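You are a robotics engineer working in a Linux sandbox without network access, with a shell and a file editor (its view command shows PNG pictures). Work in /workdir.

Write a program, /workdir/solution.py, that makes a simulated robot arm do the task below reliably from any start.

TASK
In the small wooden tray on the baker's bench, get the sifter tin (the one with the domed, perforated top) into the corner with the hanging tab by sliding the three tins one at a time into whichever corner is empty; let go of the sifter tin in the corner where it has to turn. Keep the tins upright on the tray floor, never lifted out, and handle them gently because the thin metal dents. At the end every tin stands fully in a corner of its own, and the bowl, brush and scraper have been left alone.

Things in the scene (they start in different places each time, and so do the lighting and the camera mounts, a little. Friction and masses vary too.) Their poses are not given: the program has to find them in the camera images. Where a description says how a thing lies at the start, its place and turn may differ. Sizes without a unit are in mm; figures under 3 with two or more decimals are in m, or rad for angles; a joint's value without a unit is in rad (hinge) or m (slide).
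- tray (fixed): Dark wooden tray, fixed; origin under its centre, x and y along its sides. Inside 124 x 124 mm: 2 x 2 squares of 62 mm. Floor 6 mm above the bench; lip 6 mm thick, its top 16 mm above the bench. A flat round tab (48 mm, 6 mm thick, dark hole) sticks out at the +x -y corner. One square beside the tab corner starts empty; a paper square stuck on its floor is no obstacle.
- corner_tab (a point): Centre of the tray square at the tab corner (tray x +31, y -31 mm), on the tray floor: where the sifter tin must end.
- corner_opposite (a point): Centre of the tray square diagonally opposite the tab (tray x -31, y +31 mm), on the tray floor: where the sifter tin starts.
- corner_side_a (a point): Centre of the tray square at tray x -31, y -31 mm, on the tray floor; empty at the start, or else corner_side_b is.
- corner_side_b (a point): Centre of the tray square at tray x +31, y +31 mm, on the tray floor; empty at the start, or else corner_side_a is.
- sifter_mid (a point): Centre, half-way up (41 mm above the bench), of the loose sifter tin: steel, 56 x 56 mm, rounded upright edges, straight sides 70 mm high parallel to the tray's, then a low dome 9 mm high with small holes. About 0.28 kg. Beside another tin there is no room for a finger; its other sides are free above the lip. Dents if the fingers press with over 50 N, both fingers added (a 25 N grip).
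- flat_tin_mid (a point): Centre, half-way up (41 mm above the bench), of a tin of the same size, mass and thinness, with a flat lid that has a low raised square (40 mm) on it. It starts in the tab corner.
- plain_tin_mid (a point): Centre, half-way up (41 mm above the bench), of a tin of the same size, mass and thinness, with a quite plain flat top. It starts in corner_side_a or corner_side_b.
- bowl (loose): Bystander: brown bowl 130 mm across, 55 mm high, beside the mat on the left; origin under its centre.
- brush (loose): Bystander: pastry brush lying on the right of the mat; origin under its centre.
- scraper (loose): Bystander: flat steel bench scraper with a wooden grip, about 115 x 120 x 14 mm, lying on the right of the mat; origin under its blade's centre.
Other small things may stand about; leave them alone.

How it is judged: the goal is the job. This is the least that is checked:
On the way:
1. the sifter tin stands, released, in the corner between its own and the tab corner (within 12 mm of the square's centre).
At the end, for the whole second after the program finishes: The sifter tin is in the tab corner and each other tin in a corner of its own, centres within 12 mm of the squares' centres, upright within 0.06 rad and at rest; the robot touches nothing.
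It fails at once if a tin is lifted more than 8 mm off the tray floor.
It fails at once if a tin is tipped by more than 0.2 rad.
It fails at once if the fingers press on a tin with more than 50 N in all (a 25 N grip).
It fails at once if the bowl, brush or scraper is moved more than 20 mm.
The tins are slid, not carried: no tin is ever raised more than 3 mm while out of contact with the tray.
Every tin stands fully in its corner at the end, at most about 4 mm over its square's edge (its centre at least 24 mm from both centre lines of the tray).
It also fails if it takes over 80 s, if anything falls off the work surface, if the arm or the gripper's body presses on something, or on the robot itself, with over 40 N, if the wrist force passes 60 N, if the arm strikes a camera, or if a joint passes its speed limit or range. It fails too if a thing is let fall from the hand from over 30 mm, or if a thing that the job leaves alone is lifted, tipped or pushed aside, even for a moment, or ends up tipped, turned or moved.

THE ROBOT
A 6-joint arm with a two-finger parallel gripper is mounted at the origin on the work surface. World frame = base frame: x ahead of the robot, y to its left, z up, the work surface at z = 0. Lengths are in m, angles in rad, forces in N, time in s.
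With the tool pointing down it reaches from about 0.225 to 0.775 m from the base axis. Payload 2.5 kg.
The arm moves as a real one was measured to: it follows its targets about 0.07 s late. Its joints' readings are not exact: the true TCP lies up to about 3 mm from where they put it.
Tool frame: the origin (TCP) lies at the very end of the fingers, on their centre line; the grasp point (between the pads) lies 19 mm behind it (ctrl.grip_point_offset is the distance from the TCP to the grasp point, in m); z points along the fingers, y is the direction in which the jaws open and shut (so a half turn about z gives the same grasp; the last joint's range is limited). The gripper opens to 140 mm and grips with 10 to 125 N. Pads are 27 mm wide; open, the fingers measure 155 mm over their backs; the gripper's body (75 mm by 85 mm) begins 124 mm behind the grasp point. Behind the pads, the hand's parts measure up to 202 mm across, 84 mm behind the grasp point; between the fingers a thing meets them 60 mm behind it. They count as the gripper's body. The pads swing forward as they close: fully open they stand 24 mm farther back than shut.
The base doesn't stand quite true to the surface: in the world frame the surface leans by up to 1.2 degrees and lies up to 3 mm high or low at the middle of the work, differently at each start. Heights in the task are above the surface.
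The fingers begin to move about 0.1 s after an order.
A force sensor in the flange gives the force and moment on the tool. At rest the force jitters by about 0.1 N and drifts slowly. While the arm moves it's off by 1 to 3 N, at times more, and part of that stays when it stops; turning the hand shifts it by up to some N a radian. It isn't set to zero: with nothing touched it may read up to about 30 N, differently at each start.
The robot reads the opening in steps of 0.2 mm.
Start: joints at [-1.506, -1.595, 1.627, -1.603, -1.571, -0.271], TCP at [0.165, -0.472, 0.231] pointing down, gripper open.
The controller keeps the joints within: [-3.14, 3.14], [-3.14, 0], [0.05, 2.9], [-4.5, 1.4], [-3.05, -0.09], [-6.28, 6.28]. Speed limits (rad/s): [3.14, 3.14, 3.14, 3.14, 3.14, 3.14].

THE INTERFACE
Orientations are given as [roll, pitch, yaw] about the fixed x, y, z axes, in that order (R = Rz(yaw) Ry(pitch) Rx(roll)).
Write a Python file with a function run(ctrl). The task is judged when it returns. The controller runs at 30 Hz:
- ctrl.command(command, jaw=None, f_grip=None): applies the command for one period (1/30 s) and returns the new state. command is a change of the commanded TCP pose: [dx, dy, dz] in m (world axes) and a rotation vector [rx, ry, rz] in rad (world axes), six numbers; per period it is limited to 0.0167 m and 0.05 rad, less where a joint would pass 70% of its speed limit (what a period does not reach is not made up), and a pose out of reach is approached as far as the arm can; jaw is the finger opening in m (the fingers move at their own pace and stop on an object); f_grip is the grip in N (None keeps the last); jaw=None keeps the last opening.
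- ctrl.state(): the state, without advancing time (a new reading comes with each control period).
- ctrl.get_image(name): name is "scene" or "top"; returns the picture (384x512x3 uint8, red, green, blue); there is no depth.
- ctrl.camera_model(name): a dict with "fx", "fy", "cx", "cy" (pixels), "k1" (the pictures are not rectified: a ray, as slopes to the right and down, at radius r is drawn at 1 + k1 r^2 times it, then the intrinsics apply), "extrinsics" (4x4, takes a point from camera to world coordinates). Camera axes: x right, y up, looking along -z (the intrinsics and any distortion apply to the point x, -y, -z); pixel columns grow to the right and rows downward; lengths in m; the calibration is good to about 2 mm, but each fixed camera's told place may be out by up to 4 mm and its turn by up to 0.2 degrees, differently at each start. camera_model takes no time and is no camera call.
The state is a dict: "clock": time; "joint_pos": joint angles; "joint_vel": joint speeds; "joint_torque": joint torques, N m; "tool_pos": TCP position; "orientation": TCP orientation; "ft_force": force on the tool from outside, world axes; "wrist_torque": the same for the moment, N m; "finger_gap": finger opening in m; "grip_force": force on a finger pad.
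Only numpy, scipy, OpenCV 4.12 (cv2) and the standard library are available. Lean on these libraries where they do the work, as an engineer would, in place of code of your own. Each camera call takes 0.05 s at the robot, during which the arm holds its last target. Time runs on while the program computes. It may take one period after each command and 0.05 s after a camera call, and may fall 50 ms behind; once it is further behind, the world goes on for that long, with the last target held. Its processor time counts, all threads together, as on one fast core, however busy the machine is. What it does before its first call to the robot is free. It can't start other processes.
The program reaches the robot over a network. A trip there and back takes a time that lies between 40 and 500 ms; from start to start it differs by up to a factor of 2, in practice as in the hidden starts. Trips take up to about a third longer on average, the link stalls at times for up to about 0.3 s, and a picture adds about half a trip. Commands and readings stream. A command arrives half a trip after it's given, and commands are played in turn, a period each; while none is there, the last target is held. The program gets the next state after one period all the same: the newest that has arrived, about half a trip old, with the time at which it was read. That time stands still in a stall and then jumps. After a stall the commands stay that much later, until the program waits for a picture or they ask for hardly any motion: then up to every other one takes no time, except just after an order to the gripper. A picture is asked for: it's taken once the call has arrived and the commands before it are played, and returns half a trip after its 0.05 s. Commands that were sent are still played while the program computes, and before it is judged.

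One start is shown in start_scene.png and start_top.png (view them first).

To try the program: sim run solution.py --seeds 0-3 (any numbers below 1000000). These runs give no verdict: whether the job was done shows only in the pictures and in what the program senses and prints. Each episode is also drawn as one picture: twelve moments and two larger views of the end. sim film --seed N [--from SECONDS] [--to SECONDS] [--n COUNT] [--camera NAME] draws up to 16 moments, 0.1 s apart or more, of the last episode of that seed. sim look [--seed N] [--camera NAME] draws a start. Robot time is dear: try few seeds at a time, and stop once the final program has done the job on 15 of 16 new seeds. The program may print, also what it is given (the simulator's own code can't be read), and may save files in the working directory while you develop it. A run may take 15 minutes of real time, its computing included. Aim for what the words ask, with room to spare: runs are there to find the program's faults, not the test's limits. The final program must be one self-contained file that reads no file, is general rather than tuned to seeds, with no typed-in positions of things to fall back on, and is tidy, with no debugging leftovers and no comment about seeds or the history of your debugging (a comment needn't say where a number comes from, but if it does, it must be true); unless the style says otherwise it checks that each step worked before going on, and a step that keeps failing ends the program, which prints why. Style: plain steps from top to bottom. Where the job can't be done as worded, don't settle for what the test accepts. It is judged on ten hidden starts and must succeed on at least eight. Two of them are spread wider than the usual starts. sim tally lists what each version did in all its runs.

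View /workdir/start_scene.png

View /workdir/start_top.png

```bash
cd /workdir; ls -la; sim --help; sim run --help; sim look --help; nproc
```

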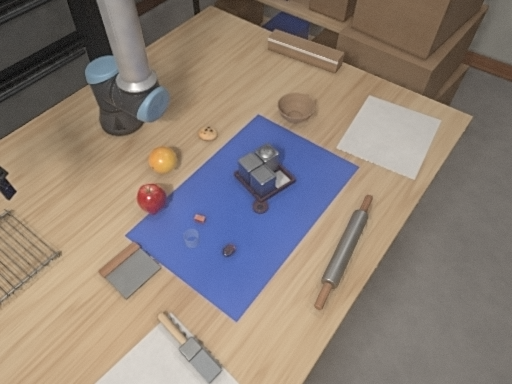

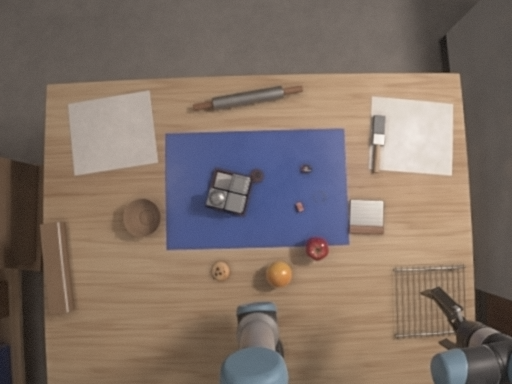

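```text
total 508
drwxr-xr-x  3 agent agent   4096 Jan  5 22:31 .
drwxr-xr-x 23 root  root    4096 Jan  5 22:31 ..
drwxr-xr-x  2 agent agent   4096 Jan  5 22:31 pics
-rw-r--r--  1 agent agent 273343 Jan  1  1970 start_scene.png
-rw-r--r--  1 agent agent 233093 Jan  1  1970 start_top.png
usage: sim [-h] {run,look,film,tally} ...

positional arguments:
  {run,look,film,tally}

options:
  -h, --help            show this help message and exit
usage: sim run [-h] [--seeds SEEDS] [--film] program

positional arguments:
  program

options:
  -h, --help     show this help message and exit
  --seeds SEEDS
  --film
usage: sim look [-h] [--seed SEED] [--camera CAMERA]

options:
  -h, --help       show this help message and exit
  --seed SEED
  --camera CAMERA
4
```

```bash
cd /workdir; mkdir -p data; cat > grab.py <<'E'
import numpy as np, pickle, os, time
def run(ctrl):
    d={'cam':{n:ctrl.camera_model(n) for n in('scene','top')},'st':ctrl.state()}
    d['img']={n:[ctrl.get_image(n) for i in range(3)] for n in('scene','top')}
    print(d['cam'],d['st'],ctrl.state()['clock'],ctrl.grip_point_offset)
    name='data/g_%d.pkl'%int(abs(d['cam']['top']['extrinsics'][0][3])*1e8)
    print(name)
    pickle.dump(d,open(name,'wb'))
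E
time sim run grab.py --seeds 0-3; sim look --seed 5; sim look --seed 5 --camera top; ls pics data
python3 -c "
import cv2,numpy as np
a=cv2.imread('start_scene.png')[130:225,220:315];b=cv2.imread('start_top.png')[145:240,185:280]
cv2.imwrite('z.png',cv2.resize(np.hstack([a,b]),None,fx=7,fy=7,interpolation=cv2.INTER_CUBIC))"
```

View /workdir/z.png

```text
seed 0: ran (2.28 s)
  peaks (forces smoothed over 0.04 s; joint_speed as a share of its limit): {'wrist_N': 0.03, 'joint_speed': 0.0}
  printed:
    {'scene': {'fx': 404.90572770635373, 'fy': 404.90572770635373, 'cx': 250.13295549484843, 'cy': 190.25534345111274, 'k1': 0.03656932716880266, 'extrinsics': array([[ 0.78393503, -0.5075102 ,  0.35760211,  0.95432819],
           [ 0.62080229,  0.6342033 , -0.46085864, -0.54295342],
           [ 0.00709802,  0.58328344,  0.81223768,  0.99676302],
           [ 0.        ,  0.        ,  0.        ,  1.        ]])}, 'top': {'fx': 361.85455190596673, 'fy': 361.85455190596673, 'cx': 258.06767997519034, 'cy': 188.48477567984264, 'k1': -0.09109541763930287, 'extrinsics': array([[-0.00593603,  0.99776427, -0.06656745,  0.47425696],
           [-0.99994395, -0.00650629, -0.008353  , -0.03091682],
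           [-0.00876743,  0.06651414,  0.99774696,  1.19599842],
           [ 0.        ,  0.        ,  0.        ,  1.        ]])}} {'clock': 0.0, 'joint_pos': array([-1.506324, -1.594512,  1.627248, -1.603488, -1.5708  , -0.271368]), 'joint_vel': array([ 0.00075412, -0.00053   , -0.00136259, -0.00067244, -0.0012093 ,
           -0.0001318 ]), 'joint_torque': array([-1.42511962e-01, -2.19816883e+01, -2.37295873e+01, -2.71162610e+00,
           -1.04113215e-03,  1.93492699e-02]), 'tool_pos': array([ 0.16475492, -0.47206251,  0.23117984]), 'orientation': array([-3.14158431e+00,  4.36892618e-05, -1.23495600e+00]), 'ft_force': array([  4.3378902 ,   8.0537619 , -13.47195564]), 'wrist_torque': array([ 0.26694558, -0.0165595 ,  0.07671596]), 'grip_force': 0.0, 'finger_gap': 0.139893} 0.9417 0.0188
    data/g_47425695.pkl
seed 1: ran (2.23 s)
  peaks (forces smoothed over 0.04 s; joint_speed as a share of its limit): {'wrist_N': 0.02, 'joint_speed': 0.0}
  printed:
    {'scene': {'fx': 404.90572770635373, 'fy': 404.90572770635373, 'cx': 250.13295549484843, 'cy': 190.25534345111274, 'k1': 0.03656932716880266, 'extrinsics': array([[ 0.79549258, -0.474578  ,  0.37678544,  0.97223624],
           [ 0.60588206,  0.63311286, -0.48174167, -0.5550258 ],
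           [-0.00992371,  0.61150947,  0.79117488,  0.95869971],
           [ 0.        ,  0.        ,  0.        ,  1.        ]])}, 'top': {'fx': 361.85455190596673, 'fy': 361.85455190596673, 'cx': 258.06767997519034, 'cy': 188.48477567984264, 'k1': -0.09109541763930287, 'extrinsics': array([[-0.02053811,  0.99803864, -0.05913592,  0.47809189],
           [-0.99978762, -0.02040148,  0.00291343, -0.00676824],
           [ 0.00170125,  0.0591832 ,  0.99824569,  1.21788157],
           [ 0.        ,  0.        ,  0.        ,  1.        ]])}} {'clock': 0.0, 'joint_pos': array([-1.5063  , -1.594488,  1.6272  , -1.603524, -1.570788, -0.271284]), 'joint_vel': array([-0.00028207,  0.00026342, -0.00087353, -0.00037802,  0.00182404,
            0.0010115 ]), 'joint_torque': array([  0.43508112, -22.52305225, -23.67518292,  -2.68306506,
             0.08498293,   0.04520769]), 'tool_pos': array([ 0.16477238, -0.47208936,  0.23119548]), 'orientation': array([-3.14158883e+00, -1.73313191e-05, -1.23501600e+00]), 'ft_force': array([ 1.1209695 , -7.88013412, -3.4793828 ]), 'wrist_torque': array([0.02391839, 0.00124968, 0.01464915]), 'grip_force': 0.0, 'finger_gap': 0.139893} 0.9083 0.0188
    data/g_47809188.pkl
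seed 2: ran (2.2 s)
  peaks (forces smoothed over 0.04 s; joint_speed as a share of its limit): {'wrist_N': 0.02, 'joint_speed': 0.0}
  printed:
    {'scene': {'fx': 404.90572770635373, 'fy': 404.90572770635373, 'cx': 250.13295549484843, 'cy': 190.25534345111274, 'k1': 0.03656932716880266, 'extrinsics': array([[ 0.78220573, -0.50520192,  0.3645891 ,  0.96985786],
           [ 0.62300163,  0.63878613, -0.45146567, -0.53954355],
           [-0.00481314,  0.58027864,  0.81440379,  0.98057924],
           [ 0.        ,  0.        ,  0.        ,  1.        ]])}, 'top': {'fx': 361.85455190596673, 'fy': 361.85455190596673, 'cx': 258.06767997519034, 'cy': 188.48477567984264, 'k1': -0.09109541763930287, 'extrinsics': array([[ 0.01243566,  0.99717635, -0.07405858,  0.46314081],
           [-0.99984454,  0.01332638,  0.01154533, -0.0076153 ],
           [ 0.01249966,  0.07390349,  0.99718706,  1.22067992],
           [ 0.        ,  0.        ,  0.        ,  1.        ]])}} {'clock': 0.0, 'joint_pos': array([-1.506252, -1.594488,  1.627224, -1.603488, -1.570824, -0.27126 ]), 'joint_vel': array([-0.00048114, -0.00062272,  0.00087459,  0.00054237,  0.0009022 ,
           -0.00114498]), 'joint_torque': array([-2.72657894e-01, -2.19796641e+01, -2.37368181e+01, -2.71726568e+00,
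           -4.14114511e-03, -3.50405353e-02]), 'tool_pos': array([ 0.16478133, -0.47206135,  0.23118008]), 'orientation': array([ 3.14157787e+00,  5.01208564e-05, -1.23499200e+00]), 'ft_force': array([ -0.32686889,  -2.83653784, -11.6150918 ]), 'wrist_torque': array([ 0.06467888, -0.17503189,  0.04182798]), 'grip_force': 0.0, 'finger_gap': 0.139893} 0.875 0.0188
    data/g_46314080.pkl
seed 3: ran (2.29 s)
  peaks (forces smoothed over 0.04 s; joint_speed as a share of its limit): {'wrist_N': 0.03, 'joint_speed': 0.0}
  printed:
    {'scene': {'fx': 404.90572770635373, 'fy': 404.90572770635373, 'cx': 250.13295549484843, 'cy': 190.25534345111274, 'k1': 0.03656932716880266, 'extrinsics': array([[ 0.78111956, -0.51863195,  0.34766815,  0.95283647],
           [ 0.62418894,  0.63479648, -0.4554356 , -0.54887279],
           [ 0.01550493,  0.57276027,  0.81957627,  0.99186626],
           [ 0.        ,  0.        ,  0.        ,  1.        ]])}, 'top': {'fx': 361.85455190596673, 'fy': 361.85455190596673, 'cx': 258.06767997519034, 'cy': 188.48477567984264, 'k1': -0.09109541763930287, 'extrinsics': array([[ 0.0235944 ,  0.99781038, -0.06178796,  0.45756077],
           [-0.99960178,  0.02258956, -0.01691119, -0.01381106],
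           [-0.0154784 ,  0.06216236,  0.99794602,  1.21668723],
           [ 0.        ,  0.        ,  0.        ,  1.        ]])}} {'clock': 0.0, 'joint_pos': array([-1.506288, -1.594488,  1.6272  , -1.6035  , -1.570752, -0.271296]), 'joint_vel': array([-0.00087415,  0.00060866, -0.00037686,  0.00114642, -0.00122864,
           -0.00075839]), 'joint_torque': array([-5.20680871e-01, -2.24444876e+01, -2.37223143e+01, -2.64512777e+00,
           -1.16419817e-02, -6.96612699e-03]), 'tool_pos': array([ 0.16478986, -0.47207835,  0.23119308]), 'orientation': array([-3.14154772e+00, -3.85646859e-06, -1.23499200e+00]), 'ft_force': array([3.86290961, 0.12580839, 0.63681679]), 'wrist_torque': array([-0.00853073, -0.04927812,  0.03555021]), 'grip_force': 0.0, 'finger_gap': 0.139893} 0.95 0.0188
    data/g_45756077.pkl
4 run
picture: /workdir/pics/look_1.png
picture: /workdir/pics/look_2.png
data:
g_45756077.pkl
g_46314080.pkl
g_47425695.pkl
g_47809188.pkl

pics:
look_1.png
look_2.png

real	0m4.650s
user	0m0.024s
sys	0m0.000s
```

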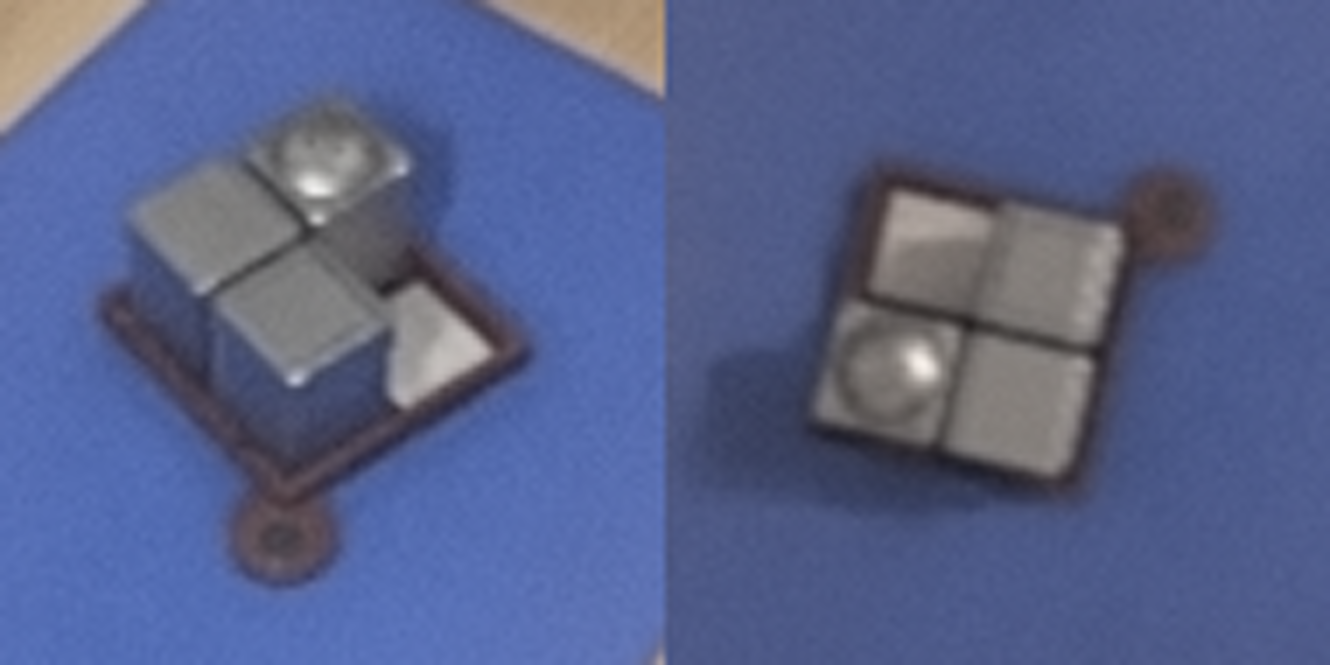

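```bash
cd /workdir; sed -i "s/^    print(d\['cam'\].*//" grab.py; sim run grab.py --seeds 4-19 | grep -E "seed|data" | paste - - | awk '{gsub(":","",$2); print "mv",$NF,"data/s"$2".pkl"}' | sh
cd data; mv g_47425695.pkl s0.pkl; mv g_47809188.pkl s1.pkl; mv g_46314080.pkl s2.pkl; mv g_45756077.pkl s3.pkl; ls; cd ..
python3 -c "
import cv2,numpy as np,pickle
D=[pickle.load(open(f'data/s{i}.pkl','rb')) for i in range(20)]
for n,sl in(('top',np.s_[70:310,100:420]),('scene',np.s_[80:320,90:410])):
  im=np.vstack([np.hstack([D[r*5+c]['img'][n][0][sl] for c in range(5)]) for r in range(4)])
  cv2.imwrite(n+'.png',im[...,::-1])"
```

View /workdir/top.png

View /workdir/scene.png

```text
s0.pkl
s1.pkl
s10.pkl
s11.pkl
s12.pkl
s13.pkl
s14.pkl
s15.pkl
s16.pkl
s17.pkl
s18.pkl
s19.pkl
s2.pkl
s3.pkl
s4.pkl
s5.pkl
s6.pkl
s7.pkl
s8.pkl
s9.pkl
```

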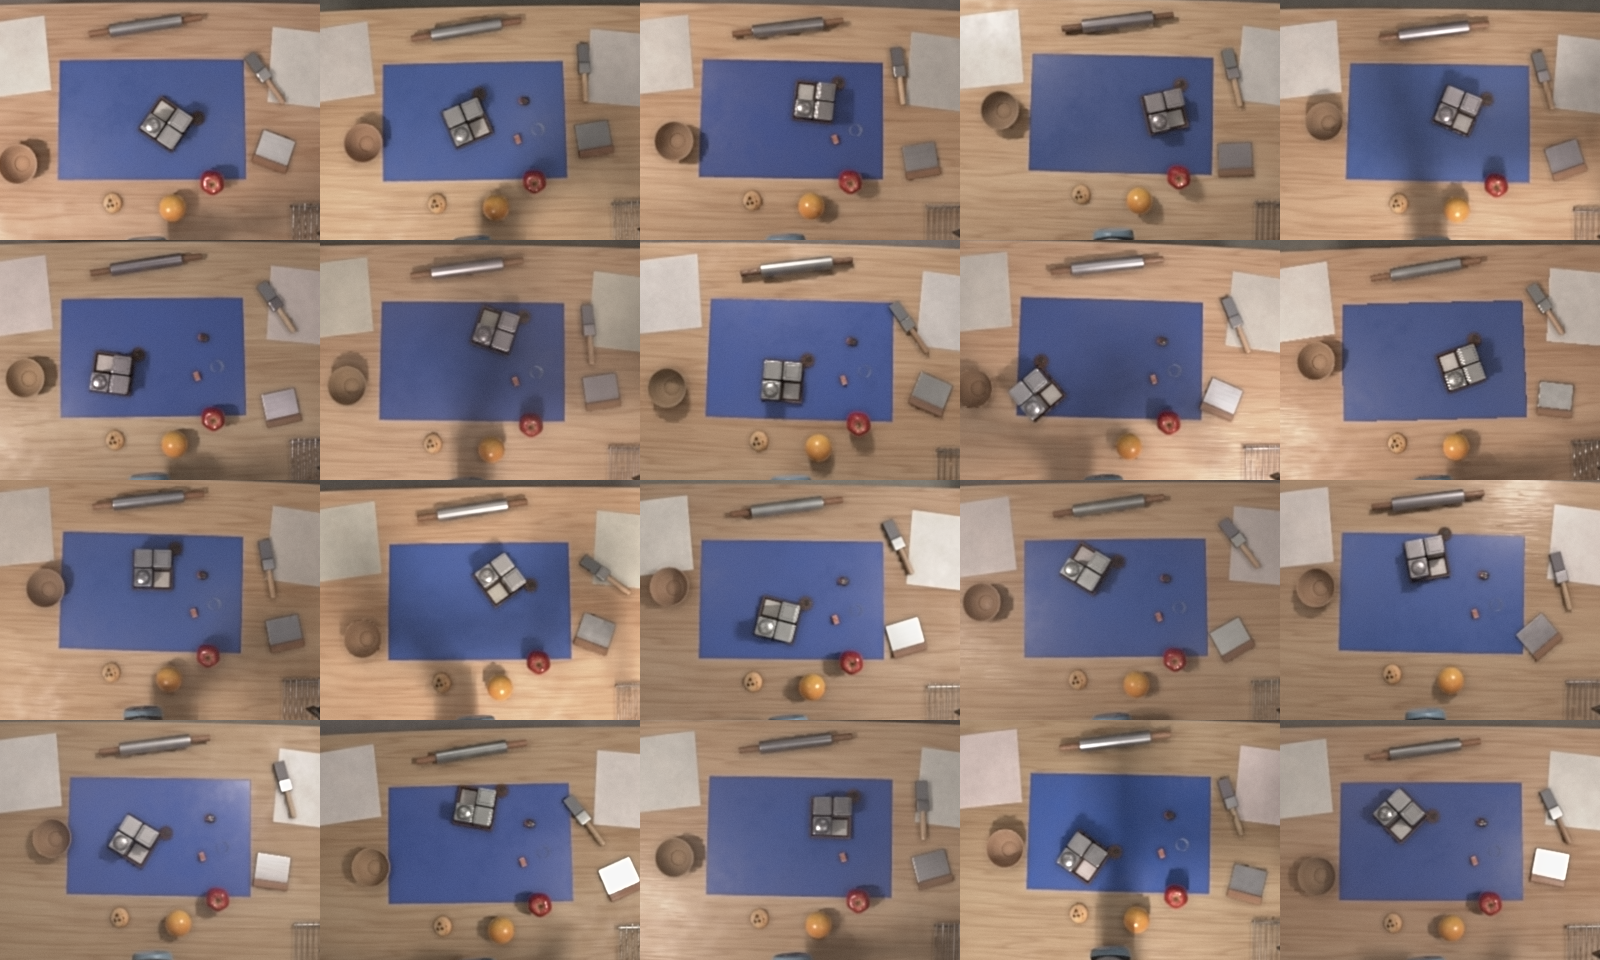

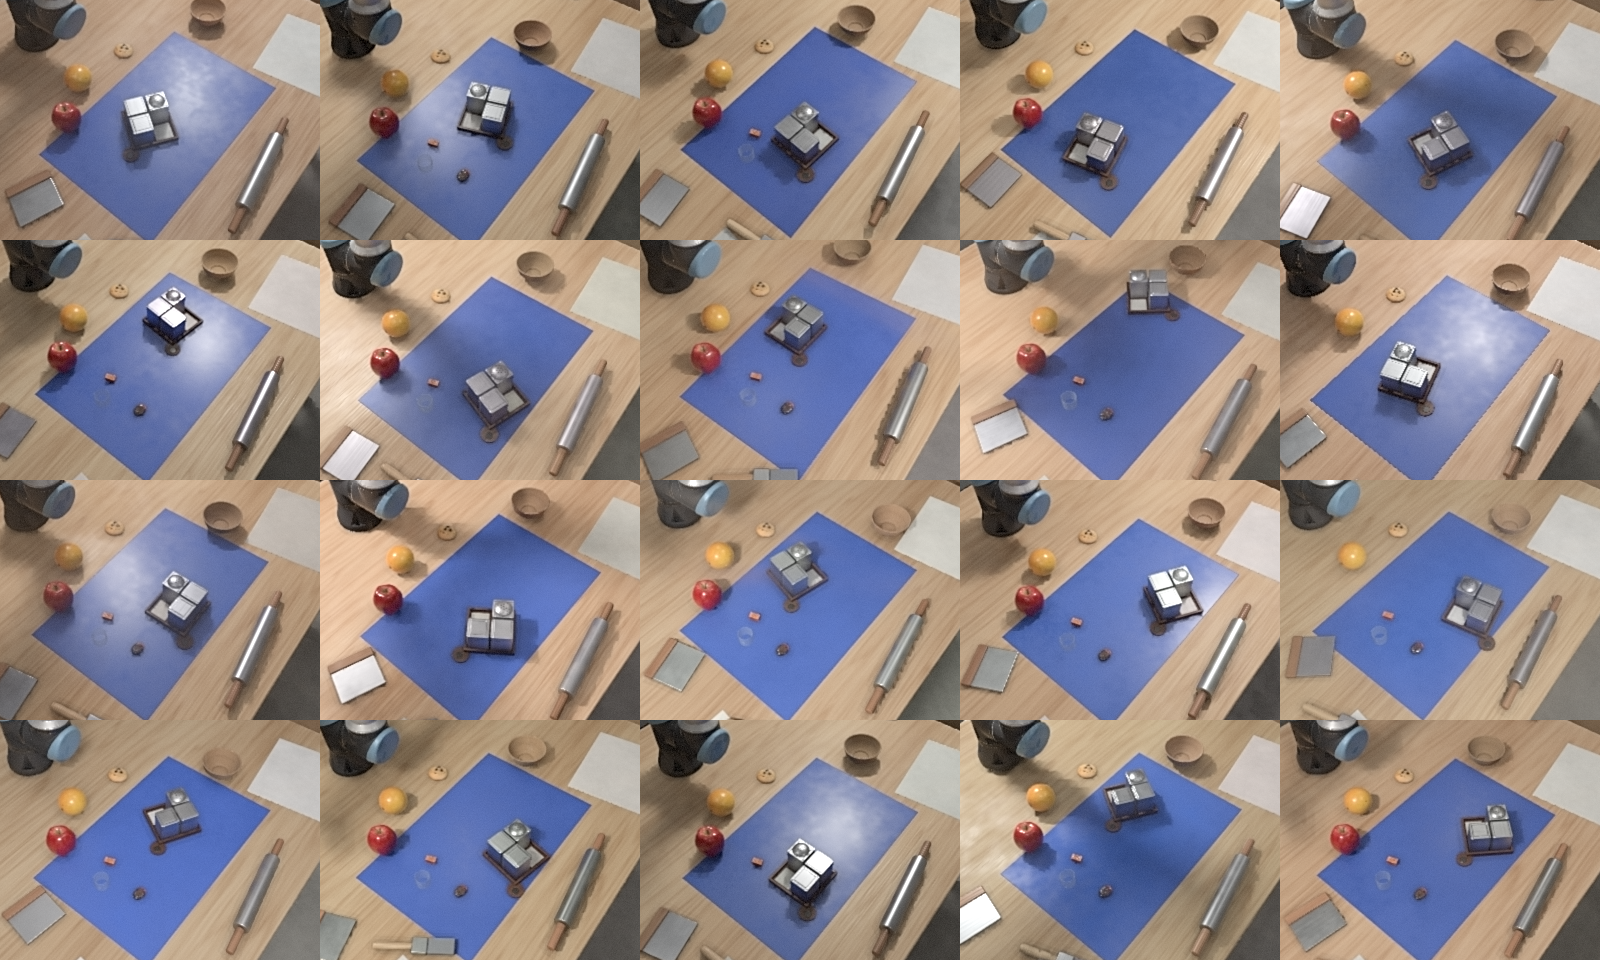

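```bash
cd /workdir; cat > vis.py <<'E'
import cv2
import numpy as np
from scipy.optimize import least_squares

PITCH=0.062; TIN=0.056; FLOOR_Z=0.006; LIP_Z=0.016; TIN_TOP_Z=0.076
INNER=0.062; OUTER=0.068; TAB_RADIUS=0.024; TAB_OUT=0.082
TAB,OPPOSITE,SIDE_A,SIDE_B=(1,-1),(-1,1),(-1,-1),(1,1)

def turn(a):
    return np.array([[np.cos(a),-np.sin(a)],[np.sin(a),np.cos(a)]])

def project(cam,points):
    pose=np.asarray(cam["extrinsics"])
    local=(points-pose[:3,3])@pose[:3,:3]
    ray=local[...,:2]/local[...,2:]*[-1,1]
    ray=ray*(1+cam["k1"]*(ray**2).sum(-1,keepdims=True))
    return ray*[cam["fx"],cam["fy"]]+[cam["cx"],cam["cy"]]

def coarse(views):
    cell=0.004
    grid=np.stack(np.meshgrid(np.arange(0.15,0.9,cell),np.arange(-0.55,0.55,cell),indexing="ij"),-1)
    def plan(cam,im,z):
        px=project(cam,np.dstack([grid,np.full(grid.shape[:2],z)])).astype(np.float32)
        return cv2.remap(im,px,None,cv2.INTER_LINEAR)
    steel=lip=tab=0
    for cam,im in views:
        level=np.median(plan(cam,im,0).max(-1))
        hi,lo=im.max(-1),im.min(-1)
        sat=(hi-lo)/(hi+1)
        s=np.clip((0.3-sat)/0.15,0,1)*np.clip((hi/level-0.4)/0.2,0,1)
        w=np.clip((0.8-hi/level)/0.2,0,1)*np.clip((im[...,0]/(im[...,2]+1)-0.7)/0.25,0,1)
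        steel=steel+plan(cam,s,TIN_TOP_Z)/2
        lip=lip+plan(cam,w,LIP_Z)/2
        tab=tab+plan(cam,w,FLOOR_Z)/2
    span=np.arange(-36,37)*cell
    around=np.stack(np.meshgrid(span,span,indexing="ij"),-1)
    def mean(m,mask): return cv2.filter2D(m,-1,(mask/mask.sum()).astype(np.float32))
    out=[]
    for yaw in np.radians(np.arange(-180,180,6)):
        p=around@turn(yaw)
        r=np.abs(p).max(-1)
        sq=lambda c:np.abs(p-np.multiply(c,PITCH/2)).max(-1)<TIN/2
        base=mean(lip,(r>INNER)&(r<OUTER))+mean(tab,np.linalg.norm(p-np.multiply(TAB,TAB_OUT),axis=-1)<TAB_RADIUS)-mean(steel,(r>OUTER)&(r<OUTER+0.01))
        for full,empty in((SIDE_A,SIDE_B),(SIDE_B,SIDE_A)):
            sc=base+2*mean(steel,sq(TAB)|sq(OPPOSITE)|sq(full))
            i=np.unravel_index(sc.argmax(),sc.shape)
            out.append((sc[i],*grid[i],yaw,empty))
    out.sort(reverse=True)
    return out
E
cat > t1.py <<'E'
from vis import *
import pickle,time
T=[]
for s in range(20):
    d=pickle.load(open(f'data/s{s}.pkl','rb'))
    views=[(d['cam'][n],np.mean(d['img'][n],0).astype(np.float32)) for n in('top','scene')]
    t=time.process_time();o=coarse(views);b=o[0]
    alt=[c for c in o if abs((c[3]-b[3]+np.pi)%(2*np.pi)-np.pi)>0.6][0]
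    alt2=[c for c in o if c[4]!=b[4]][0]
    print(s,np.round(b[:4],3),b[4],round(alt[0],2),round(alt2[0],2),time.process_time()-t)
    tt=[]
    for cam,im in views:
        c=project(cam,np.array([b[1],b[2],0.03]))
        tt.append(cv2.resize(cv2.getRectSubPix(im,(80,80),tuple(np.round(c)+.5)),None,fx=4,fy=4,interpolation=cv2.INTER_CUBIC))
    T.append(np.hstack(tt))
cv2.imwrite('z.png',np.vstack([np.hstack(T[i*3:i*3+3]) for i in range(4)])[...,::-1].clip(0,255).astype(np.uint8))
E
python3 t1.py
```

View /workdir/z.png

```text
0 [ 2.74   0.53  -0.042 -0.628] (1, 1) 2.16 2.68 0.7838330689999999
1 [2.745 0.538 0.03  0.314] (-1, -1) 2.21 2.62 0.7604310180000002
2 [ 3.126  0.606 -0.07  -0.105] (1, 1) 2.54 2.88 0.7705870340000001
3 [ 3.147  0.562 -0.146  0.209] (-1, -1) 2.66 2.8 0.7891306059999996
4 [ 3.045  0.586 -0.062 -0.419] (-1, -1) 2.45 2.81 0.7891577759999997
5 [ 2.965  0.494  0.134 -0.209] (1, 1) 2.46 2.8 0.785680267
6 [ 3.242  0.654 -0.074 -0.314] (1, 1) 2.69 2.95 0.7868151080000008
7 [2.939 0.474 0.058 0.   ] (-1, -1) 2.54 2.62 0.7665907949999999
8 [3.03  0.426 0.234 0.733] (-1, -1) 2.42 2.96 0.7739783519999994
9 [ 3.123  0.522 -0.086  0.314] (1, 1) 2.51 2.98 0.7706039740000001
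10 [2.967e+00 6.260e-01 2.000e-03 0.000e+00] (-1, -1) 2.33 2.81 0.8039657999999985
11 [ 2.991  0.614 -0.07  -0.942] (-1, -1) 2.41 2.66 0.8079604000000007
12 [ 2.858  0.482  0.05  -0.209] (1, 1) 2.32 2.64 0.8181898249999993
13 [ 2.941  0.654  0.098 -0.524] (1, 1) 2.32 2.81 0.8241516729999994
14 [2.891 0.658 0.022 0.209] (-1, -1) 2.29 2.71 0.8162136259999997
15 [ 2.925  0.534  0.082 -0.524] (-1, -1) 2.43 2.58 0.798329334
16 [ 3.055  0.67   0.01  -0.209] (1, 1) 2.54 2.76 0.7922921149999986
17 [ 2.938  0.61  -0.098  0.   ] (-1, -1) 2.23 2.71 0.7826555089999996
18 [ 2.782  0.466  0.118 -0.628] (-1, -1) 2.26 2.51 0.7770847309999986
19 [ 2.92   0.634  0.102 -0.838] (-1, -1) 2.39 2.62 0.7729512730000003
```

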